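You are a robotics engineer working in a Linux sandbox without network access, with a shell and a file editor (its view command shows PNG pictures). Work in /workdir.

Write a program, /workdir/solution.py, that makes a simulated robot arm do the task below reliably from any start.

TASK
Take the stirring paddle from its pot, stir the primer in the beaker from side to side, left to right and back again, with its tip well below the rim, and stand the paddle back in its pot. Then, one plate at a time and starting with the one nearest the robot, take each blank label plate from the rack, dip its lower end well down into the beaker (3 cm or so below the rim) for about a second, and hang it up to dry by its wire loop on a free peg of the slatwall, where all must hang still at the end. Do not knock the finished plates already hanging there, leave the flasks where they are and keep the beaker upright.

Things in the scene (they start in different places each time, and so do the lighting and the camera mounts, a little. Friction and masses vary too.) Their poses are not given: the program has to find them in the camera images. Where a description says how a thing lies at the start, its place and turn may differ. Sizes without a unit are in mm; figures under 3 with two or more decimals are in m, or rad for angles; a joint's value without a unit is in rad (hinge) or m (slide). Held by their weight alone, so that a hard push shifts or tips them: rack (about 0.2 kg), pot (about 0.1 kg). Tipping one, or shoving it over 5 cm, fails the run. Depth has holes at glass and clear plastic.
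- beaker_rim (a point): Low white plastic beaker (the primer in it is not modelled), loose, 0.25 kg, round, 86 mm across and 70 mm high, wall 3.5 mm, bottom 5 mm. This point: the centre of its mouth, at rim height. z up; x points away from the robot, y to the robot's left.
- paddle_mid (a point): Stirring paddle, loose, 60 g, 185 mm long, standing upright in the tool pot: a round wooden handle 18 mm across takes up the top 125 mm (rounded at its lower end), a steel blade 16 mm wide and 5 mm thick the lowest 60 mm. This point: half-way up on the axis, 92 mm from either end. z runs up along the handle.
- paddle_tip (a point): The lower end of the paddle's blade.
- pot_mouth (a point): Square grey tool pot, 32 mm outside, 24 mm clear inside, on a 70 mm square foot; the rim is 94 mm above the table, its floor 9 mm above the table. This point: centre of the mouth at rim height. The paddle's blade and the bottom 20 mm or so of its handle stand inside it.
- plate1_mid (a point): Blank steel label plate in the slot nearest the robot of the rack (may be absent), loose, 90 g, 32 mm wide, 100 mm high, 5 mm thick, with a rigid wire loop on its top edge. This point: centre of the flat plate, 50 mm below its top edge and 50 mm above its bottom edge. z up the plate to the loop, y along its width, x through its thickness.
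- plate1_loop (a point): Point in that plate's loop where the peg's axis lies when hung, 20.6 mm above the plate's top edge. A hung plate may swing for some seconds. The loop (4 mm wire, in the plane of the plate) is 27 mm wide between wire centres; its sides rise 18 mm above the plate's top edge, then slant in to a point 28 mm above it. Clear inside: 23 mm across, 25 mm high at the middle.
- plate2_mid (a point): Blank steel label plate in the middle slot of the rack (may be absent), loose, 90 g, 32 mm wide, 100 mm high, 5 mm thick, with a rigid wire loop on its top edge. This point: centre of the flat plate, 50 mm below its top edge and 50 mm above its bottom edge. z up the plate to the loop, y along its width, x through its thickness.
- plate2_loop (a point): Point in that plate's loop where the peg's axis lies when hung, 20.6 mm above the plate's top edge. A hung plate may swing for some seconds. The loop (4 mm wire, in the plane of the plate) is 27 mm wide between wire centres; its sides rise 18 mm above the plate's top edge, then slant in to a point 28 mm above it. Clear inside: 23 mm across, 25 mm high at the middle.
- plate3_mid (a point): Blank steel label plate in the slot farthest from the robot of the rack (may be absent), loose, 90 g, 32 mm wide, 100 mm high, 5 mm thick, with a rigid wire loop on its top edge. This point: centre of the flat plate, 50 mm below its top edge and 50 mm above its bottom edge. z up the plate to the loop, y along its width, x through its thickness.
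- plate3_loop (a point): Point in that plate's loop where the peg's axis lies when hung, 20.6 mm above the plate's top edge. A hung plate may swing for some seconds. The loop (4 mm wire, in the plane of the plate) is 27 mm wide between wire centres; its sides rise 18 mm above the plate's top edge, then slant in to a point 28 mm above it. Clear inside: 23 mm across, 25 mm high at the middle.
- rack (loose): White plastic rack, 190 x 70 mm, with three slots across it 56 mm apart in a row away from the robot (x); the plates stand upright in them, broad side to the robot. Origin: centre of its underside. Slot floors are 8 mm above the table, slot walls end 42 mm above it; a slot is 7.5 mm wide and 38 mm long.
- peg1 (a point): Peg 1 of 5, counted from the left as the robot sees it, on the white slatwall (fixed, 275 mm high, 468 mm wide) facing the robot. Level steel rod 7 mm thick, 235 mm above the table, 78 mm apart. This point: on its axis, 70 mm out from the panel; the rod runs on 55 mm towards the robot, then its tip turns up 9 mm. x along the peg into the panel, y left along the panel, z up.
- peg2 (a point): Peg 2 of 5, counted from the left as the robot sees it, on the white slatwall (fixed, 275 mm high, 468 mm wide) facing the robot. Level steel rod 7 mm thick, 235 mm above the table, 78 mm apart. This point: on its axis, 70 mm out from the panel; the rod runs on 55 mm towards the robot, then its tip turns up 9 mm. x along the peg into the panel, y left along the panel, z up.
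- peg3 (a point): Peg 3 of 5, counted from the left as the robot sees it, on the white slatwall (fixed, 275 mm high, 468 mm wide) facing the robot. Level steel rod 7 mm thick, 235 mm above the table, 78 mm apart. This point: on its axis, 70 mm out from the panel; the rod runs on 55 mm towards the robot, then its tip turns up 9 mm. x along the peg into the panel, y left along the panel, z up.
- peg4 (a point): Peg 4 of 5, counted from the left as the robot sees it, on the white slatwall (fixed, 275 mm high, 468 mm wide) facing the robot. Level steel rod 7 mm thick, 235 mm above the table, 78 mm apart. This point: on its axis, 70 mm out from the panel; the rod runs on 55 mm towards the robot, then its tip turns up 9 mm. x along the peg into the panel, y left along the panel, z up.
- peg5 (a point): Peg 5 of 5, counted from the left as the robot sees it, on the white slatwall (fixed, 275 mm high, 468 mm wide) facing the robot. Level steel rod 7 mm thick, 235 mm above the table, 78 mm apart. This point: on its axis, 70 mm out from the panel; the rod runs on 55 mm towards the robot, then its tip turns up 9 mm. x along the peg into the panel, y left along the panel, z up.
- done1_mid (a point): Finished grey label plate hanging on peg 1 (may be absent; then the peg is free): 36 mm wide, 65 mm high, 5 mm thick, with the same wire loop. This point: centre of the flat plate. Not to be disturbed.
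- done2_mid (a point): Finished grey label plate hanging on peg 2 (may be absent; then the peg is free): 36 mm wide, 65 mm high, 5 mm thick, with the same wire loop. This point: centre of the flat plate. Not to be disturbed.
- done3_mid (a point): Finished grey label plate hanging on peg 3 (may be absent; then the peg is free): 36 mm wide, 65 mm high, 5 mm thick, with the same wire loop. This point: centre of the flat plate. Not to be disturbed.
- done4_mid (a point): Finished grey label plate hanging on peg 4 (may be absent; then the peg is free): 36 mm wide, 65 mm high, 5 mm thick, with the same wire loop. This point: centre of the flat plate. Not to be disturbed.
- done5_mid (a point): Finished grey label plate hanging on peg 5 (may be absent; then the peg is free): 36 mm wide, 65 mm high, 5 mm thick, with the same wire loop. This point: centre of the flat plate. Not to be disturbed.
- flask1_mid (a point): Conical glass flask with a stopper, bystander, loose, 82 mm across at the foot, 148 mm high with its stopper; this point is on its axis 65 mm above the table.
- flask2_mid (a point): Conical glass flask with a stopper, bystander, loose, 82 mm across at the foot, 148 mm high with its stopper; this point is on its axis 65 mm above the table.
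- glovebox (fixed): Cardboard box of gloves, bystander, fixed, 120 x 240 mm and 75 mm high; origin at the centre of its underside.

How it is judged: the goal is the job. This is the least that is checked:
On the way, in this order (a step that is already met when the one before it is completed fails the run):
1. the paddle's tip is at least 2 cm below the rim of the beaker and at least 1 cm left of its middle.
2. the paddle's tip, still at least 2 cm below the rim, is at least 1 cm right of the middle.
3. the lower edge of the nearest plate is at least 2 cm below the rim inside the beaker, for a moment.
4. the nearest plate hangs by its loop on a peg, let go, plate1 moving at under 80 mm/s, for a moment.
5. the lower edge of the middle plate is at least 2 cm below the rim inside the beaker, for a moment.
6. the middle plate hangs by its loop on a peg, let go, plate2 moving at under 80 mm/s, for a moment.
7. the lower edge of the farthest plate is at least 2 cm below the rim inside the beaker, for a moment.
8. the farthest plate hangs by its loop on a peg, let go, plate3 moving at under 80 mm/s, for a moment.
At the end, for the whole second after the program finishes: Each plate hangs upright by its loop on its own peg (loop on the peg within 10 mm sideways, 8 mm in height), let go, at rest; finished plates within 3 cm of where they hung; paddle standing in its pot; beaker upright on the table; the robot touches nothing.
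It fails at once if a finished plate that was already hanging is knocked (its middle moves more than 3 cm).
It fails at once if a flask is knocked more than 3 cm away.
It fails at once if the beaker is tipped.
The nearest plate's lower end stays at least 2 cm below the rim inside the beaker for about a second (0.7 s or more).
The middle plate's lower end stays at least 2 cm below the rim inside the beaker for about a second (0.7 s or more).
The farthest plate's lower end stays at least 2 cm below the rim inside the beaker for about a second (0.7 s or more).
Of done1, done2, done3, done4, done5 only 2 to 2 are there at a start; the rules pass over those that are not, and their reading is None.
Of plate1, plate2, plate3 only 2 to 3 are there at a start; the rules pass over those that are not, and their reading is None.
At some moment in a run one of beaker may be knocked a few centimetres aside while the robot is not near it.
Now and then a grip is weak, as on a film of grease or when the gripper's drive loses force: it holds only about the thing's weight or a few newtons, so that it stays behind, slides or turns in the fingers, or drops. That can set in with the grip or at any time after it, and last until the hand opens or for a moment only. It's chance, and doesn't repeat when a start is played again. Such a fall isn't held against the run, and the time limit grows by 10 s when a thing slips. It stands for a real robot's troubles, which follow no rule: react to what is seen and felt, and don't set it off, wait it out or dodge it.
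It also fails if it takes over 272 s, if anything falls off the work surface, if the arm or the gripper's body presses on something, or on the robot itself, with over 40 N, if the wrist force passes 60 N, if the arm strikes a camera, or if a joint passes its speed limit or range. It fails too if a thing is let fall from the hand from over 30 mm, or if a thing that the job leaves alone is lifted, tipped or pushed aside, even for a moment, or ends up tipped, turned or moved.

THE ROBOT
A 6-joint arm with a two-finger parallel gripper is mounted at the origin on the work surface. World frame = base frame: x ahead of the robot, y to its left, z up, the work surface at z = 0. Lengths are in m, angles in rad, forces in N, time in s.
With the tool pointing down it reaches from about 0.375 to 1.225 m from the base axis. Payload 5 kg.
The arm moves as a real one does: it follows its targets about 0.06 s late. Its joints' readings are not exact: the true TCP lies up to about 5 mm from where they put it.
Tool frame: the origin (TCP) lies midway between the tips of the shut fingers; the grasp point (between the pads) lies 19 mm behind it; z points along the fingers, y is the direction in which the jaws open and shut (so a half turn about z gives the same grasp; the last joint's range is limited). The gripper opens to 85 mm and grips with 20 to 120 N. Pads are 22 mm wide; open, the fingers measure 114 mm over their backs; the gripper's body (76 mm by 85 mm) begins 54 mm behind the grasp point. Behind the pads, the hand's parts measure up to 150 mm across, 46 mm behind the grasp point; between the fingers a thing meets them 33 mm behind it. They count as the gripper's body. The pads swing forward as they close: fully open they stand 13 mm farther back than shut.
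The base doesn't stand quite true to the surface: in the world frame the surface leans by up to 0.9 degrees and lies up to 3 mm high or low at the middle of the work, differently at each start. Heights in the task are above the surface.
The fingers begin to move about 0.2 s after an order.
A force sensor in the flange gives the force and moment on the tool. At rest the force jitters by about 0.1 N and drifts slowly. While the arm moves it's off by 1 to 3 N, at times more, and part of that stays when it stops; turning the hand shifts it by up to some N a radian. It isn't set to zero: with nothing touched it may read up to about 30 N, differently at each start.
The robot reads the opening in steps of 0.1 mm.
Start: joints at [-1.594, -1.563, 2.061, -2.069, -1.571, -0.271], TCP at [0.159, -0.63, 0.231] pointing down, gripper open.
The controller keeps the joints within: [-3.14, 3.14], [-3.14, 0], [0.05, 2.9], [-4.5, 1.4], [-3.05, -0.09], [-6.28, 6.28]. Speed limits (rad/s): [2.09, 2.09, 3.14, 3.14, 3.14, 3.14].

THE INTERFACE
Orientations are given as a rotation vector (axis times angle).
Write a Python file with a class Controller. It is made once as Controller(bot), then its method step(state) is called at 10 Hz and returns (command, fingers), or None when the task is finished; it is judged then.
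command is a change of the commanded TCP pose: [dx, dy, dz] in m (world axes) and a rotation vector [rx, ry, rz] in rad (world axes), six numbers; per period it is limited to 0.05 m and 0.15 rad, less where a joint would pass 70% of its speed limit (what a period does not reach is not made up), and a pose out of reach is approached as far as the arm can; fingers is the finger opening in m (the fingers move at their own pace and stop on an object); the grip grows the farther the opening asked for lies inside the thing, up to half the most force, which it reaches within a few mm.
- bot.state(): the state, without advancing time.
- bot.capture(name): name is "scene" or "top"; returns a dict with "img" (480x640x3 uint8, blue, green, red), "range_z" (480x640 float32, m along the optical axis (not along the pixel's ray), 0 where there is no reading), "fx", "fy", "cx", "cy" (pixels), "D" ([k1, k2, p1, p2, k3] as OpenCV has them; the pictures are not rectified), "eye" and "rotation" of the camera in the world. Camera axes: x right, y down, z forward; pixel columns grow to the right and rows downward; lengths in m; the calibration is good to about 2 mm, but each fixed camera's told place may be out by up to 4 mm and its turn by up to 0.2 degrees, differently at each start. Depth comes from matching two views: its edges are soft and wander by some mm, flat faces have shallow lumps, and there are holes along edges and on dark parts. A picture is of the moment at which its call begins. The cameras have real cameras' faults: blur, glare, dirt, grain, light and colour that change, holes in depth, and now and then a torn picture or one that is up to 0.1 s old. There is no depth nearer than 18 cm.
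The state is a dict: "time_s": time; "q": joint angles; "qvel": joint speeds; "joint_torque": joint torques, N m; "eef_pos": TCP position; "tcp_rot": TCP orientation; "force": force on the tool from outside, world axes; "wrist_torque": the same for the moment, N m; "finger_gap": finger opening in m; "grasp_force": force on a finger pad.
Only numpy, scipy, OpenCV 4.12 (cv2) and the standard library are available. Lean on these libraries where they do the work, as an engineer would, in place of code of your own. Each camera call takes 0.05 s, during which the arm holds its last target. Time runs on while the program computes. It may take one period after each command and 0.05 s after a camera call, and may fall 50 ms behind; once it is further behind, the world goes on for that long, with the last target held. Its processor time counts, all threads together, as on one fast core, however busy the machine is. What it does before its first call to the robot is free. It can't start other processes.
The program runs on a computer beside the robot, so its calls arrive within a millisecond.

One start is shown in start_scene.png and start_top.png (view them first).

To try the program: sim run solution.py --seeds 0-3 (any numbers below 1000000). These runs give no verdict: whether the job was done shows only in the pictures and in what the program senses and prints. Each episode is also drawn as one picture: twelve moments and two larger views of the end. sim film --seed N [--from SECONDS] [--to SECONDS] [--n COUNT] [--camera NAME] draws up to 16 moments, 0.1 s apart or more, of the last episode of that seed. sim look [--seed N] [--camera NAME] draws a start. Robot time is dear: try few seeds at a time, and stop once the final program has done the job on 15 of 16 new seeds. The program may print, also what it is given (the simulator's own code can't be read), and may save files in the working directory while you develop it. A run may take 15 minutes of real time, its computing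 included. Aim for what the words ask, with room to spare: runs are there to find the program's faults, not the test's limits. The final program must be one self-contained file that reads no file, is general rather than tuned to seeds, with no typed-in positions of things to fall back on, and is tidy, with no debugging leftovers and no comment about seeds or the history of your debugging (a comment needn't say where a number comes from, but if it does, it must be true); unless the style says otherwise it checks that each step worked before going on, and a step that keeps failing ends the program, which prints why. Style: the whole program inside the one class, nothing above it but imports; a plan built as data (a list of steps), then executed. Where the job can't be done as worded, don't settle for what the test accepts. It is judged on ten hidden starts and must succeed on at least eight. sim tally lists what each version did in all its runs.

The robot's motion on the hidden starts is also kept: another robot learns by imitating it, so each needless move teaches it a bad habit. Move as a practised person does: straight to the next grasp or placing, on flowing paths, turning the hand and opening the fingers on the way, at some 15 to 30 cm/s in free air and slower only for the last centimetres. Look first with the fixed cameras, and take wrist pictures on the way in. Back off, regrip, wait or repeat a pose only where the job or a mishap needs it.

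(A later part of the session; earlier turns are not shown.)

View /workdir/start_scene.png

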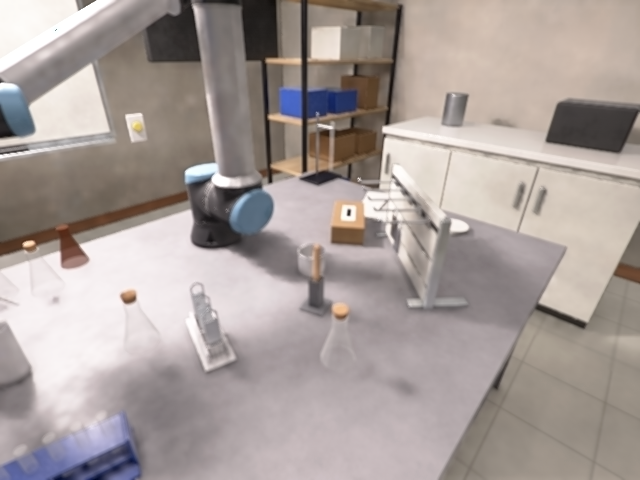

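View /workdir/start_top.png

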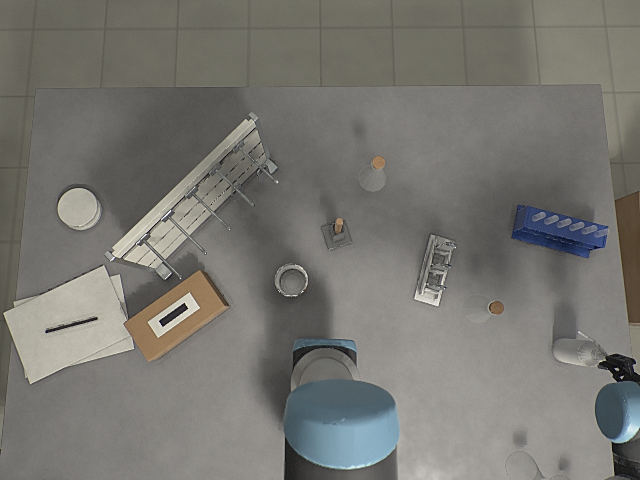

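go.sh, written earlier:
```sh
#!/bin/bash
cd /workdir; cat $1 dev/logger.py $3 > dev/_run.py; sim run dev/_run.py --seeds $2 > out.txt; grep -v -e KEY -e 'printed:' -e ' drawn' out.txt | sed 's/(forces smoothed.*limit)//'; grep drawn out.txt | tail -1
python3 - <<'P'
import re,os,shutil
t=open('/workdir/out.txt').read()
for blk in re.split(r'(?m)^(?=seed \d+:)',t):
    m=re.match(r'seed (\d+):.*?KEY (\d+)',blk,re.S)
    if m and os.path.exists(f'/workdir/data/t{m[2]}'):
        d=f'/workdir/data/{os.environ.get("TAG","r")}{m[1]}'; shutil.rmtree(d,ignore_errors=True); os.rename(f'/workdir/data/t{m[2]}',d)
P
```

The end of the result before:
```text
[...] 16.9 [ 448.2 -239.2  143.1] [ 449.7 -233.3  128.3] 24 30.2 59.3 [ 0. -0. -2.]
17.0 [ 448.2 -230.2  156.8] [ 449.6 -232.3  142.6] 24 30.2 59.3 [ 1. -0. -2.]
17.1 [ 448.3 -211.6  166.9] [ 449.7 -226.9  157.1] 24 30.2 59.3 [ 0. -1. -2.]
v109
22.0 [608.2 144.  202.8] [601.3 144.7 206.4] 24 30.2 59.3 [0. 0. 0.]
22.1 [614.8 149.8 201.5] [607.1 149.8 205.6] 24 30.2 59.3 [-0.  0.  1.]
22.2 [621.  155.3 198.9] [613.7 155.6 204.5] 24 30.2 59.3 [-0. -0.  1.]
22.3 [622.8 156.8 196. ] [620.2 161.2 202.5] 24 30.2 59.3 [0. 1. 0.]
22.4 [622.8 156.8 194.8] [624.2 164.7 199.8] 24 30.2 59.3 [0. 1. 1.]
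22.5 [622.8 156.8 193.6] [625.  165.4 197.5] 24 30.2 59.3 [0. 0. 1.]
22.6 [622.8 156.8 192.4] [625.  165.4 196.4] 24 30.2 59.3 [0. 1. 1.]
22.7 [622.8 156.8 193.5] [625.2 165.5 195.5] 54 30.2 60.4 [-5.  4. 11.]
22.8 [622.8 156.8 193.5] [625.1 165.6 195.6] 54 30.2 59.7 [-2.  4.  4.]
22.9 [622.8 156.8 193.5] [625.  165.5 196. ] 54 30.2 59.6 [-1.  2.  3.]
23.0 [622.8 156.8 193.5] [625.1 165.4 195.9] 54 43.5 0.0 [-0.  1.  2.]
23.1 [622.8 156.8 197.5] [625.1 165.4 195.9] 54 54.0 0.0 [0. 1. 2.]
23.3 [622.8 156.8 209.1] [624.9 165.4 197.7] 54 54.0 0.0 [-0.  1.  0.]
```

```bash
cd /workdir; cat > /tmp/e.py <<'EOF'
import sys
sys.path.insert(0,'/workdir/dev'); from ed import *
rep('''        self.way_out = end_at(self.BEAKER_RIM + 0.015)

''','''        self.way_out = end_at(self.BEAKER_RIM + 0.015)
        if self.track_beaker([self.look("scene")]):
            raise self.Mishap("the beaker moved at the last moment")

''')
rep('''            hand = ("hand", self.pose @ self.frame(0, 0, -0.08), (0.02, 0.04, 0.08), 0)
            points = points[np.linalg.norm(points[:, :2] - near[:2, 3], axis=1) < 0.15]
            points = points[self.distances(points, self.solids(["beaker"]) + [hand]).min(1) > 0.008]
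''','''            others = self.solids(["beaker"]) + [("hand", self.pose @ self.frame(0, 0, -0.08), (0.02, 0.04, 0.08), 0)]
            if self.held and self.held.pose is None:
                others.append(("held", self.pose @ self.held.grip, (0.003, self.held.width / 2, 0.1), 0))
            points = points[np.linalg.norm(points[:, :2] - near[:2, 3], axis=1) < 0.15]
            points = points[self.distances(points, others).min(1) > 0.008]
''')
rep('''            if self.held.pose is not None:
                raise self.Mishap("the grip has gone weak")
            self.held.unsure = True
''','''            self.held.unsure = True
            if self.held.pose is not None:
                raise self.Mishap("the grip has gone weak")
''')
rep('''            yield from self.move(rest, 0.1)
            yield from self.close_on(thing)
''','''            yield from self.move(rest, 0.1)
            yield from self.close_on(thing)
            thing.unsure = thing.fallen
''')
EOF
python3 /tmp/e.py; sed -i 's/if r or np.linalg.norm(d)>6 or not d.any(): /if True: /' dev/x_dbg.py; TAG=v dev/go.sh solution.py 110-112 dev/x_dbg.py
```

```text
seed 110: ran (43.45 s, 0.15 s of it while the program computed)
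  peaks : {'wrist_N': 10.1, 'joint_speed': 0.33}
       [4.8] beaker 2 [-0.2  0.5] False
       [6.8] beaker 1 [-0.5  0.9] False
       [7.7] beaker 1 [-0.6 -0.2] False
       [12.1] let go paddle None [0.  0.  0.3] F [-0.4 -0.2  9.3]
       [15.3] beaker 2 [0.1 0.5] False
       [15.6] WEAK plate 2 17.6 31.5
    15.6 s, dip plate 2: the grip has gone weak
       [17.1] WEAK plate 2 6.7 31.7
    17.1 s, dip plate 2: the grip has gone weak
       [21.4] beaker 1 [-1.5 -0.6] False
       [22.1] beaker 1 [-2.3 -0.4] False
       [25.9] let go plate 2 0.078 [-0.   0.   1.9] F [-0.6  1.9  4.9]
       [30.4] beaker 2 [-0.4 -0.2] False
       [33.0] beaker 1 [-0.5  0.1] False
       [33.6] beaker 1 [1.2 0.8] False
       [37.3] let go plate 3 0.0 [-0.   0.  -0.2] F [-0.6  4.8 10.3]
    job done
seed 111: ran (30.25 s, 0.15 s of it while the program computed)
  peaks : {'wrist_N': 7.61, 'joint_speed': 0.26}
       [5.2] beaker 2 [1.6 1.5] False
       [5.4] WEAK paddle 18.5 17.4
    5.4 s, stir paddle: the grip has gone weak
       [8.5] beaker 1 [0.6 1.4] False
       [9.3] beaker 1 [1.6 2.3] False
       [13.7] let go paddle None [0.  0.  0.3] F [-0.6  0.8  8.9]
       [16.9] beaker 2 [1.4 1.4] False
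       [19.1] beaker 1 [2.6 1.2] False
       [19.7] beaker 1 [2.5 1.6] False
       [23.1] let go plate 1 0.0 [-0.   0.   2.2] F [-0.8  1.6  8.4]
       [27.1] beaker 2 [50.9 39.9] True
    27.1 s, dip plate 2: no room to lower the plate 2
    27.4 s, dip plate 2: no room to lower the plate 2
    27.8 s, dip plate 2: no room to lower the plate 2
    28.1 s, dip plate 2: no room to lower the plate 2
    28.4 s, dip plate 2: no room to lower the plate 2
    28.6 s, dip plate 2: no room to lower the plate 2
    28.9 s, dip plate 2: no room to lower the plate 2
    stopping: 'dip plate 2' failed 7 times
seed 112: ran (54.95 s, 0.15 s of it while the program computed)
  peaks : {'wrist_N': 7.63, 'joint_speed': 0.26}
       [5.2] beaker 2 [ 2.3 -0.4] False
       [5.4] WEAK paddle 19.2 17.4
    5.4 s, stir paddle: the grip has gone weak
       [6.9] WEAK paddle 5.0 17.8
    6.9 s, stir paddle: the grip has gone weak
       [11.2] beaker 1 [-1.8 -1.7] False
       [12.1] beaker 1 [-3. -2.] False
       [16.7] let go paddle None [0.  0.  0.2] F [-0.9  0.6  7.6]
       [20.2] beaker 2 [-0.7 -1.7] False
       [22.9] beaker 1 [-2.5 -2.5] False
       [23.5] beaker 1 [-3.7 -2.4] False
       [27.6] let go plate 1 0.078 [ 0.  -0.  -0.4] F [-1.2  2.3  6.9]
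       [32.2] beaker 2 [ 45.6 -42.6] True
       [34.8] beaker 1 [-2.6 -3.4] False
       [35.5] beaker 1 [-2.2 -3.2] False
       [38.9] let go plate 2 -0.156 [ 0.  -0.   0.7] F [-0.2  1.7  5.5]
       [42.9] beaker 2 [-1.1 -1.8] False
       [45.4] beaker 1 [-2.3 -2.8] False
       [46.0] beaker 1 [-3.4 -2.1] False
       [50.0] let go plate 3 0.156 [ 0.  -0.   0.8] F [-0.6  2.3  6.1]
    job done
3 run
seed 112 drawn, picture: /workdir/pics/film_74_112.png
```

View /workdir/pics/film_74_111.png

```bash
cd /workdir; cat dev/off.py dev/rec.py dev/logger.py; ls data/v111 | head -30
```

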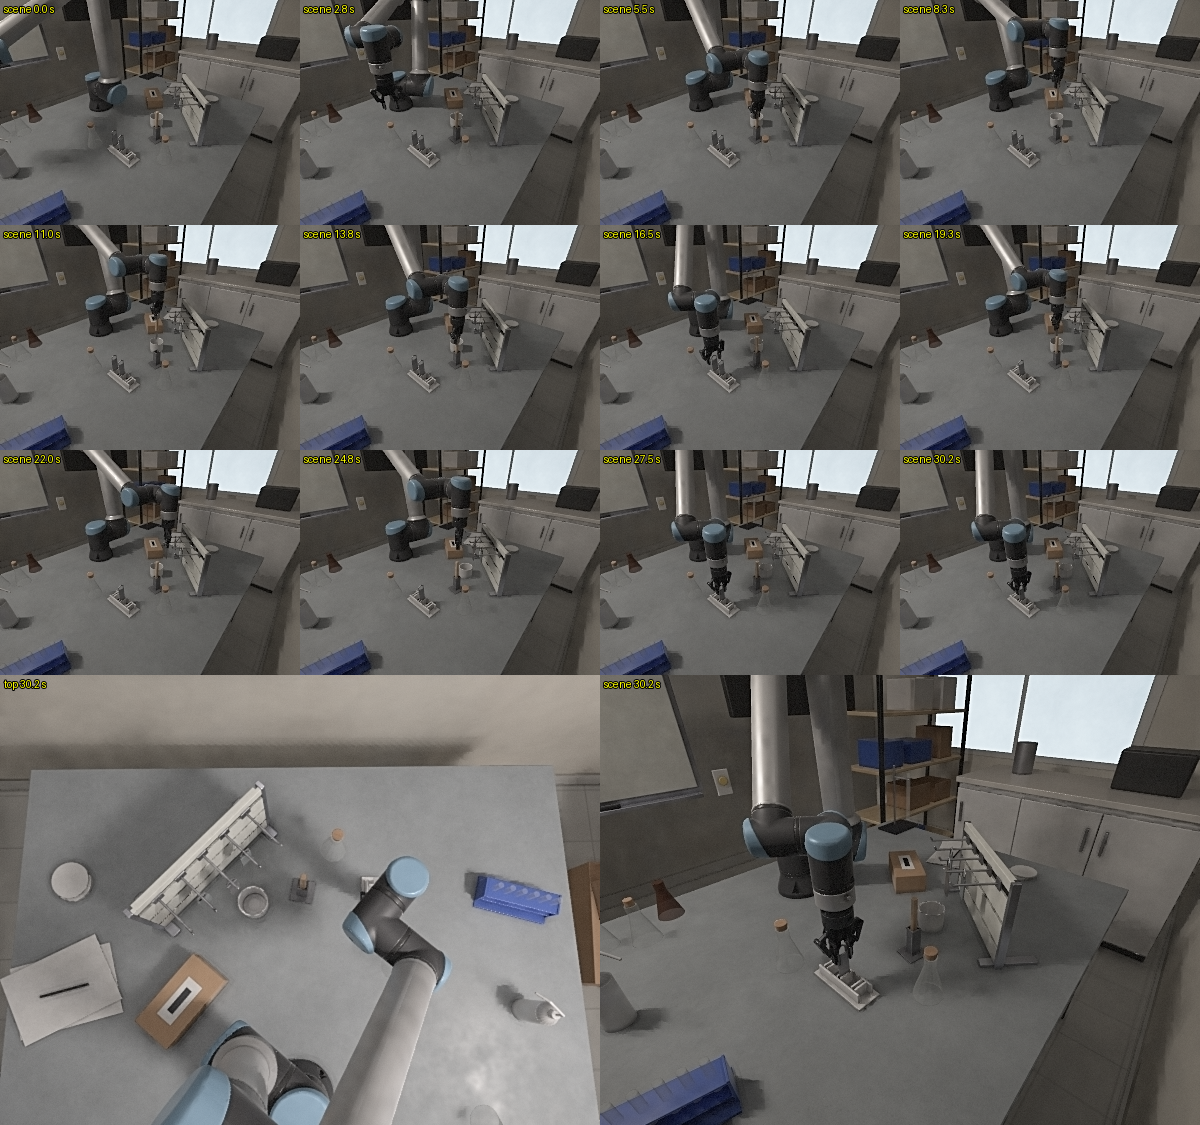

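```text
# offline: survey + dry planning on recorded starts, with an ideal robot
import sys,pickle,time; sys.path.insert(0,'/workdir'); sys.path.insert(0,'/workdir/dev')
from solution import *
np.set_printoptions(precision=3,suppress=True,linewidth=200)
class Bot:
    def __init__(s,d): s.d=d; s.i={'top':0,'scene':0}
    def capture(s,n): s.i[n]+=1; return s.d[n][(s.i[n]-1)%len(s.d[n])]
    def state(s): return s.d['state']
xy=lambda F:np.array([F[0,3],F[1,3],np.arctan2(F[1,0],F[0,0])])
def load(seed):
    c=Controller(Bot(pickle.load(open(f'/workdir/data/a{seed}.pkl','rb')))); list(c.survey(None)); return c
if __name__=='__main__':
  for s in range(16):
    t=time.process_time(); c=load(s); t=time.process_time()-t; top,sc=c.before
    p=c.fit_edges(top,c.shade(top),c.pot_edges(),c.pot,(.012,.012,.2))
    P=c.cloud(top).reshape(-1,3); m=(P[:,1]<-.4)&(P[:,0]>0.1)&(P[:,2]>.15)&(np.hypot(P[:,0]-.159,P[:,1]+.63)>.08)&(P[:,2]<.3)
    print(s,round(t,2),xy(c.wall),[p.name[-1] for p in c.plates],{k:round(v,3) for k,v in c.hanging.items()},len(c.flasks),len(c.boxes),'pot',(p-c.pot)[:2,3]*1000,'bk',[(c.find_beaker(v,c.beaker)-c.beaker)[:2,3]*1000 for v in([top],[sc])], np.percentile(P[m],[50,95],axis=0).ravel() if m.any() else None)
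import pickle,numpy as np
def read(d):
    f=open(f'/workdir/data/{d}/log','rb'); L=[];N=[]
    while True:
        try: r=pickle.load(f)
        except EOFError: return L,N
        (L if r[0]=='tick' else N).append(r[1:])
class Bot:
    def __init__(s,d): s.d=d; s.i=0
    def get(s,i): return pickle.load(open(f'/workdir/data/{s.d}/c{i}','rb'))
    def capture(s,n):
        while True:
            k=s.get(s.i); s.i+=1
            if k[0]==n: return k[2]
    def state(s): return s.get(s.i)[1]


import pickle as _pk, os as _os
_Base = Controller
class Controller(_Base):
    def __init__(self, bot):
        self._log=[]; self._snaps=[]; self._n=0; self._key=None; self._pend=[]
        outer=self
        class B:
            def state(s): return bot.state()
            def capture(s,n):
                st=bot.state(); c=bot.capture(n)
                if outer._key is None:
                    outer._key='/workdir/data/t%d'%(c['eye'][2]*1e8); _os.makedirs(outer._key,exist_ok=True); print('KEY',outer._key[15:])
                    outer._f=open(outer._key+'/log','wb',buffering=0)
                with open(outer._key+'/c%d'%outer._n,'wb') as f: _pk.dump((n,st,c),f)
                outer._n+=1
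                return c
        super().__init__(B())
    def snap(self,tag,n=1):
        self.note(tag)
        for name in('top','scene'):
            for _ in range(n): self.bot.capture(name)
    def note(self,tag,*a):
        self._f.write(_pk.dumps(('note',tag,self._n,self.state['time_s'],a)))
    def step(self,state):
        r=super().step(state)
        self._f.write(_pk.dumps(('tick',state,self.pose.copy(),self.opening)))
        return r
c0
c1
c10
c11
c12
c13
c14
c15
c16
c17
c18
c19
c2
c20
c21
c22
c23
c3
c4
c5
c6
c7
c8
c9
log
```

```bash
cd /workdir; cat > dev/dry.py <<'EOF'
# dry planning with an ideal robot, beaker displaced
import sys,copy,io,contextlib; sys.path.insert(0,'/workdir/dev')
import os; os.environ['OMP_NUM_THREADS']=os.environ['OPENBLAS_NUM_THREADS']='1'
from off import *
import rec,multiprocessing as mp
class Dry(Controller):
    def look(s,n,frames=1): return super().look(n,frames) if frames>3 else None
    def hand_offset(s,t): return None
    def track_beaker(s,v): return False
    def is_at(s,v,*a): return super().is_at(v,*a) if v[0] else 1
    def plates_swing(s):
        return False; yield
    def probe(s,*a,**k):
        s.pose=s.raised(s.pose,-.003); return True; yield
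    def choose_upright(s,thing,holder,*a):
        p=super().choose_upright(thing,holder,*a); s.leans.append(round(float(np.arccos(min(p[2,2],1))),2)); return p
    def survey(s,_):
        if not hasattr(s,'wall'): yield from super().survey(_)
def base(name):
    c=Dry(Bot(pickle.load(open(f'/workdir/data/{name}.pkl','rb'))) if name[0]=='a' else rec.Bot(name)); list(c.survey(None)); return c
def job(name):
    cv2.setNumThreads(1); c0=base(name); c0.script=None; out=[]
    for ang in [None]+list(np.radians(range(0,360,45))):
        c=copy.deepcopy(c0); c.script=c.run(); c.leans=[]
        if ang is not None:
            for d in np.arange(0,D+.001,.005):
                b=c0.shifted(c0.beaker,(d*np.cos(ang),d*np.sin(ang),0))
                if c0.distances(c0.apply(b,c0.grid([0],[0],[.003,.06])),c0.solids(['beaker'])).min()<.045: break
                c.beaker=b
        st=dict(c.state); st['grasp_force']=60; buf=io.StringIO(); worst=(1,'',0); T=0
        with contextlib.redirect_stdout(buf):
            while True:
                st=dict(st); r=c.step(st)
                if r is None: break
                T+=.1; st['time_s']=T; st['eef_pos']=c.sent[:3,3]; st['tcp_rot']=Rotation.from_matrix(c.sent[:3,:3]).as_rotvec()
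                q=np.array(st['q']); q[5]=c.last_joint([c.pose])[0]; st['q']=q
                th=c.held or next((t for t in [c.paddle]+c.plates if abs(t.width-.008-c.opening)<1e-6),None)
                st['finger_gap']=th.width if th and c.opening<th.width else c.opening
                so=[x for x in c.solids() if x[0] in('wall','box') or x[0][0] in('peg','hung','flask') or (x[0]=='paddle' and c.held and c.held.kind=='plate')]
                if c.pose[2,3]<.19 or (c.held and c.held.kind=='paddle'):
                    room=c.clearances([c.pose],st['finger_gap'],so,c.held)[0,:-4].min()
                    worst=min(worst,(room,'',T))
        inwall=(np.linalg.inv(c.wall)@c.beaker)[0,3]
        out.append((name,ang and round(np.degrees(ang)),round(inwall*1000),round(T,1),round(worst[0]*1000),round(worst[2],1),c.leans,buf.getvalue().split('\n')[0]))
    return out
D=.08
if __name__=='__main__':
    R=sum(mp.Pool().map(job,[f'a{s}' for s in range(16)]+['v109','v110','v111','v112']),[])
    for r in R:
        if r[-1]!='job done' or r[4]<8 or (r[1] is None and any(r[6])): print(*r)
    print(len(R),'fails',sum(r[-1]!='job done' for r in R),'leaning',sum(any(r[6]) for r in R),'mean T',np.mean([r[3] for r in R]))
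EOF
nproc; time python3 dev/dry.py
```

```text
4
a2 45 -181 32.3 2 27.8 [0.0, 0.0, 0.0, 0.0] job done
a3 45 -176 32.2 0 27.2 [0.0, 0.0, 0.0, 0.0] job done
a4 45 -176 32.5 2 6.9 [0.0, 0.0, 0.0, 0.0] job done
a6 0.0 -163 15.6 0 7.1 [0.0, 0.0] 13.8 s, dip plate 2: no room to lower the plate 2
a6 45 -143 5.9 49 3.8 [] 4.1 s, stir paddle: no room to lower the paddle
a6 90 -169 16.1 -2 7.4 [0.0, 0.0] 14.3 s, dip plate 2: no room to lower the plate 2
a8 None -218 32.1 7 5.4 [0.0, 0.0, 0.0, 0.0] job done
a8 0.0 -164 16.1 7 5.4 [0.0, 0.0] 14.3 s, dip plate 1: no room to lower the plate 1
a8 45 -138 6.5 26 4.6 [] 4.7 s, stir paddle: no room to lower the paddle
a8 90 -159 16.6 5 9.0 [0.0, 0.0] 14.8 s, dip plate 1: no room to lower the plate 1
a8 135 -214 33.4 7 5.4 [0.0, 0.0, 0.0, 0.0] job done
a8 180 -272 33.2 7 5.3 [0.0, 0.0, 0.0, 0.0] job done
a8 225 -298 32.1 7 5.4 [0.0, 0.0, 0.0, 0.0] job done
a8 270 -277 31.2 7 5.4 [0.0, 0.0, 0.0, 0.0] job done
a8 315 -221 30.9 7 5.4 [0.0, 0.0, 0.0, 0.0] job done
a10 45 -179 31.8 3 26.8 [0.0, 0.0, 0.0, 0.0] job done
a12 45 -185 40.4 6 35.9 [0.0, 0.0, 0.0, 0.0, 0.0] job done
a15 0.0 -181 42.4 4 6.7 [0.0, 0.0, 0.0, 0.0, 0.0] job done
a15 45 -165 15.7 -1 7.0 [0.0, 0.0] 13.9 s, dip plate 1: no room to lower the plate 1
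v110 45 -179 32.6 0 28.2 [0.0, 0.0, 0.0, 0.0] job done
v111 0.0 -150 5.9 38 4.0 [] 4.1 s, stir paddle: no room to lower the paddle
v111 45 -126 5.9 38 4.0 [] 4.1 s, stir paddle: no room to lower the paddle
v111 90 -148 5.9 38 4.0 [] 4.1 s, stir paddle: no room to lower the paddle
v112 0.0 -129 5.9 118 3.8 [] 4.1 s, stir paddle: no room to lower the paddle
v112 45 -114 5.9 118 3.8 [] 4.1 s, stir paddle: no room to lower the paddle
v112 90 -145 5.9 118 3.8 [] 4.1 s, stir paddle: no room to lower the paddle
v112 315 -182 42.3 6 7.0 [0.0, 0.0, 0.0, 0.0, 0.0] job done
180 fails 13 leaning 0 mean T 34.73222222222222

real	0m49.241s
user	2m40.880s
sys	0m3.304s
```

```bash
cd /workdir; cat > /tmp/e.py <<'EOF'
import sys
sys.path.insert(0,'/workdir/dev'); from ed import *
meth('choose_upright','''
    def choose_upright(self, thing, holder, heights, stroke=0.0):
        """How to turn the held thing for lowering it into a holder; returns its pose at z = 0.

        In the beaker it may also lean, which keeps the hand away from whatever is close by."""
        into_pot = holder is self.pot
        solids = self.solids([thing.name, "pot" if into_pot else "beaker"])
        beaker = [solid for solid in self.solids() if solid[0] == "beaker"]
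        now = self.pose @ thing.grip
        eye = self.mounts["scene"][:3, 3] - holder[:3, 3]
        options = []
        for turn, lean in product(np.radians(range(0, 360, 10)), [0] if into_pot else np.linspace(-0.48, 0.48, 9)):
            upright = self.frame(*holder[:2, 3], 0, np.arctan2(-now[0, 1], now[1, 1]) + turn)
            place = upright @ self.frame(-0.05 * np.tan(lean), 0) @ self.pitch(lean)
            hand = self.hand_for(place)
            cost = 0.3 * self.angle(hand, self.pose) ** 2 + abs(lean) * (9 if thing.unsure else 4)
            if thing.kind == "plate":
                cost += 0.3 * self.jaw_angle(hand, self.wall) ** 2
            if thing is self.paddle and (thing.unsure or thing.askew):
                cost += 6 * max(0.7 - abs(hand[:2, 1] @ eye[:2]) / np.linalg.norm(eye[:2]), 0)

            def clearances(place=place):
                poses = [self.hand_for(self.slid(place, z, y))
                         for z in np.linspace(*heights, 4) for y in {-stroke, stroke}]
                return np.hstack([self.clearances(poses, thing.width, solids, thing),
                                  self.clearances(poses, thing.width, beaker, thing)[:, :1] + 0.01 * (not into_pot)])

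            options.append((cost, clearances, place))
        return self.cheapest(options, f"to lower the {thing.name}")
''')
rep('''self.hand_for(self.shifted(place, (0, y, z)))''','self.hand_for(self.slid(place, z, y))')
rep('''    @staticmethod
    def angle(''','''    def slid(self, pose, height, left):
        """The pose moved along its own z until it is `height` higher, and to the robot's left."""
        return self.shifted(pose, pose[:3, 2] * height / pose[2, 2] + (0, left, 0))

    @staticmethod
    def angle(''')
rep('''        solids = self.solids([thing.name, "pot" if into_pot else "beaker"])
        beaker = [solid for solid in self.solids() if solid[0] == "beaker"]
''','''        solids = self.solids([thing.name, "pot" if into_pot else "beaker"])
        beaker = [solid for solid in self.solids() if solid[0] == "beaker"]
''')
EOF
python3 /tmp/e.py; time python3 dev/dry.py
```

```text
a8 None -218 32.1 7 5.4 [0.0, 0.0, 0.0, 0.0] job done
a8 0.0 -164 31.5 7 5.3 [0.12, 0.0, 0.12, 0.12] job done
a8 45 -138 32.8 7 5.3 [0.24, 0.0, 0.36, 0.36] job done
a8 90 -159 33.2 7 5.3 [0.12, 0.0, 0.24, 0.24] job done
a8 135 -214 33.4 7 5.4 [0.0, 0.0, 0.0, 0.0] job done
a8 180 -272 33.2 7 5.3 [0.0, 0.0, 0.0, 0.0] job done
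a8 225 -298 32.1 7 5.4 [0.0, 0.0, 0.0, 0.0] job done
a8 270 -277 31.2 7 5.4 [0.0, 0.0, 0.0, 0.0] job done
a8 315 -221 30.9 7 5.4 [0.0, 0.0, 0.0, 0.0] job done
180 fails 0 leaning 23 mean T 36.605555555555554

real	1m1.565s
user	3m15.796s
sys	0m3.145s
```

```bash
cd /workdir; cat > /tmp/e.py <<'EOF'
import sys
sys.path.insert(0,'/workdir/dev'); from ed import *
rep('self.frame(-0.05 * np.tan(lean), 0)','self.frame(-(heights[0] + 0.01) * np.tan(lean), 0)')
rep('''    def wrist(self, poses):''','''    @staticmethod
    def wrist(poses):''')
EOF
python3 /tmp/e.py; python3 dev/dry.py | tail -4; cat dev/x_dbg.py > /tmp/x.py; cat >> /tmp/x.py <<'EOF'
    def choose_upright(self,thing,holder,*a):
        p=super().choose_upright(thing,holder,*a); self.p('lean',np.degrees(np.arccos(min(p[2,2],1))),(np.linalg.inv(self.wall)@self.beaker)[0,3]*1000); return p
EOF
TAG=v dev/go.sh solution.py 111 /tmp/x.py
```

```text
a8 225 -298 32.1 7 5.4 [0.0, 0.0, 0.0, 0.0] job done
a8 270 -277 31.2 7 5.4 [0.0, 0.0, 0.0, 0.0] job done
a8 315 -221 30.9 7 5.4 [0.0, 0.0, 0.0, 0.0] job done
180 fails 0 leaning 23 mean T 36.60111111111111
seed 111: ran (37.77 s, 0.27 s of it while the program computed)
  peaks : {'wrist_N': 10.69, 'joint_speed': 0.28}
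       [5.2] beaker 2 [1.6 1.5] False
       [5.2] lean 0.0 -205.6
       [7.1] beaker 1 [0.6 1.5] False
       [8.0] beaker 1 [0.8 2.3] False
       [9.0] lean 0.0 -205.6
       [12.3] let go paddle None [0.  0.  0.3] F [-0.8  1.   8. ]
       [15.6] beaker 2 [1.9 2.9] False
       [15.6] lean 0.0 -205.6
       [17.6] beaker 1 [1.8 1.7] False
       [18.3] beaker 1 [2.4 2.6] False
       [21.8] let go plate 1 0.0 [-0.   0.   0.9] F [-1.5  2.5  8. ]
       [25.8] beaker 2 [50.9 39.4] True
       [25.8] lean 20.6 -144.6
       [28.1] beaker 1 [0.4 2.3] False
       [28.8] beaker 1 [-0.2  3.2] False
       [32.8] let go plate 2 -0.156 [ 0.  -0.   1.2] F [-1.6  3.5 11.2]
    job done
1 run
seed 111 drawn, picture: /workdir/pics/film_75_111.png
```

```bash
cd /workdir; sim film --seed 111 --from 27.6 --to 32.1 --n 16; python3 - <<'EOF'
import sys; sys.path.insert(0,'dev'); import rec,cv2,numpy as np,glob
b=rec.Bot('v111'); ims=[]
for i in range(len(glob.glob('data/v111/c*'))):
    n,st,c=b.get(i)
    if 28.5<st['time_s']<29.6: ims.append(cv2.resize(c['img'][60:330,200:480] if n=='scene' else c['img'][60:330,120:400],None,fx=2,fy=2))
cv2.imwrite('pics/E.png',np.hstack(ims))
EOF
```

View /workdir/pics/E.png

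```text
picture: /workdir/pics/part_5_111.png
```

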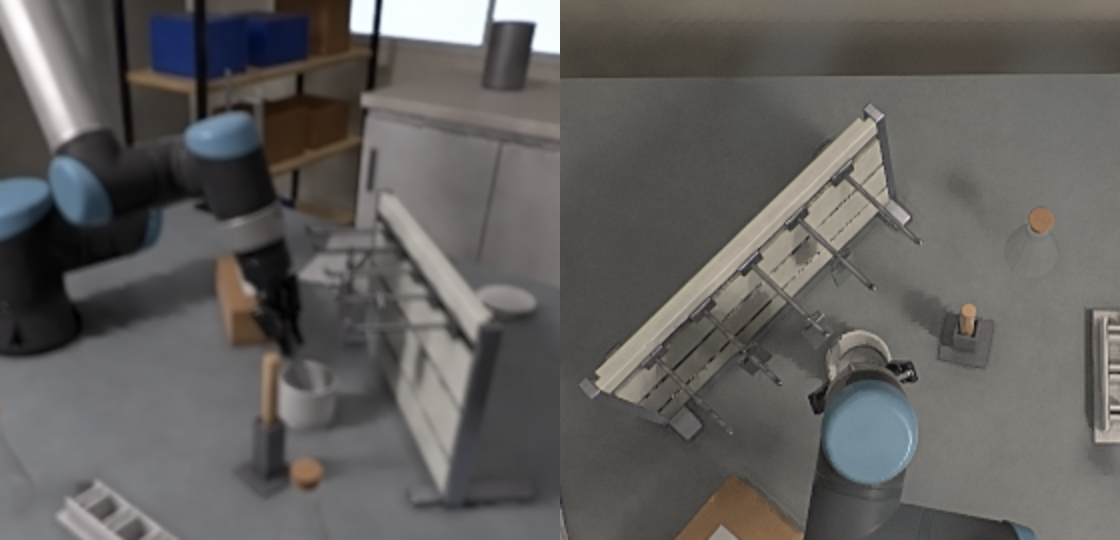

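```bash
cd /workdir; python3 dev/tr.py v111:18.2:19.6 v111:28.7:30.1 | cut -c1-70
```

```text
v111
18.3 [495.6  85.3 114.2] [496.5  90.6 119.2] 24 30.2 59.3 [0. 0. 0.]
18.4 [495.6  85.3 114.2] [496.7  90.6 117.4] 24 30.2 59.3 [ 0. -0.  1.
18.6 [495.6  85.3 114.2] [496.8  90.6 117.6] 24 30.2 59.3 [ 1. -0.  1.
18.6 [495.6  85.  114.8] [496.8  90.6 117.6] 24 30.2 59.3 [ 1. -0.  1.
18.8 [495.6  85.  114.8] [496.8  90.6 117.6] 24 30.2 59.3 [ 1. -0.  1.
18.9 [495.6  85.  114.8] [496.8  90.6 117.6] 24 30.2 59.3 [ 1. -0.  1.
19.0 [495.6  85.  114.8] [496.8  90.6 117.6] 24 30.2 59.3 [ 1. -0.  1.
19.1 [495.6  85.  118.7] [496.8  90.6 117.6] 24 30.2 59.3 [ 0. -0.  1.
19.2 [495.6  85.1 130.1] [496.6  90.6 119.4] 24 30.2 59.3 [ 1. -0. -0.
19.3 [495.6  85.2 143.8] [496.5  90.7 126.9] 24 30.2 59.3 [ 1. -0. -1.
19.4 [495.6  85.2 157.5] [496.7  90.8 139.6] 24 30.2 59.3 [ 0. -1.  0.
19.5 [495.7  85.5 172.5] [496.9  91.  153.5] 24 30.2 59.3 [ 0.  0. -0.
v111
28.7 [523.4 115.1 108.5] [521.3 119.6 120.1] 24 30.2 59.4 [0. 0. 0.]
28.8 [523.4 115.1 108.5] [523.5 120.4 113.1] 24 30.2 59.4 [ 0.  0. -0.
29.0 [523.4 115.1 108.5] [524.3 120.6 111.4] 24 30.2 59.4 [ 0.  1. -0.
29.1 [523.4 115.1 108.5] [524.3 120.6 111.6] 24 30.2 59.4 [0. 1. 0.]
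29.2 [523.1 115.1 109.3] [524.3 120.6 111.6] 24 30.2 59.4 [0. 1. 0.]
29.3 [523.1 115.1 109.3] [524.3 120.6 111.6] 24 30.2 59.4 [0. 1. 0.]
29.4 [523.1 115.1 109.3] [524.3 120.6 111.6] 24 30.2 59.4 [0. 1. 0.]
29.5 [523.1 115.1 109.3] [524.3 120.6 111.6] 24 30.2 59.4 [0. 1. 0.]
29.6 [521.8 114.6 113.1] [524.3 120.6 111.6] 24 30.2 59.4 [0. 1. 0.]
29.7 [517.8 113.3 124. ] [523.6 120.3 113.4] 24 30.2 59.4 [ 1.  1. -0.
29.8 [513.2 111.8 137.1] [520.9 119.5 120.6] 24 30.2 59.4 [ 0.  0. -1.
29.9 [508.5 110.2 150.2] [516.7 118.2 132.8] 24 30.2 59.4 [ 0.  0. -1.
30.0 [505. 109. 163.] [512.1 116.7 146.1] 24 30.2 59.4 [ 0.  0. -1.]
```

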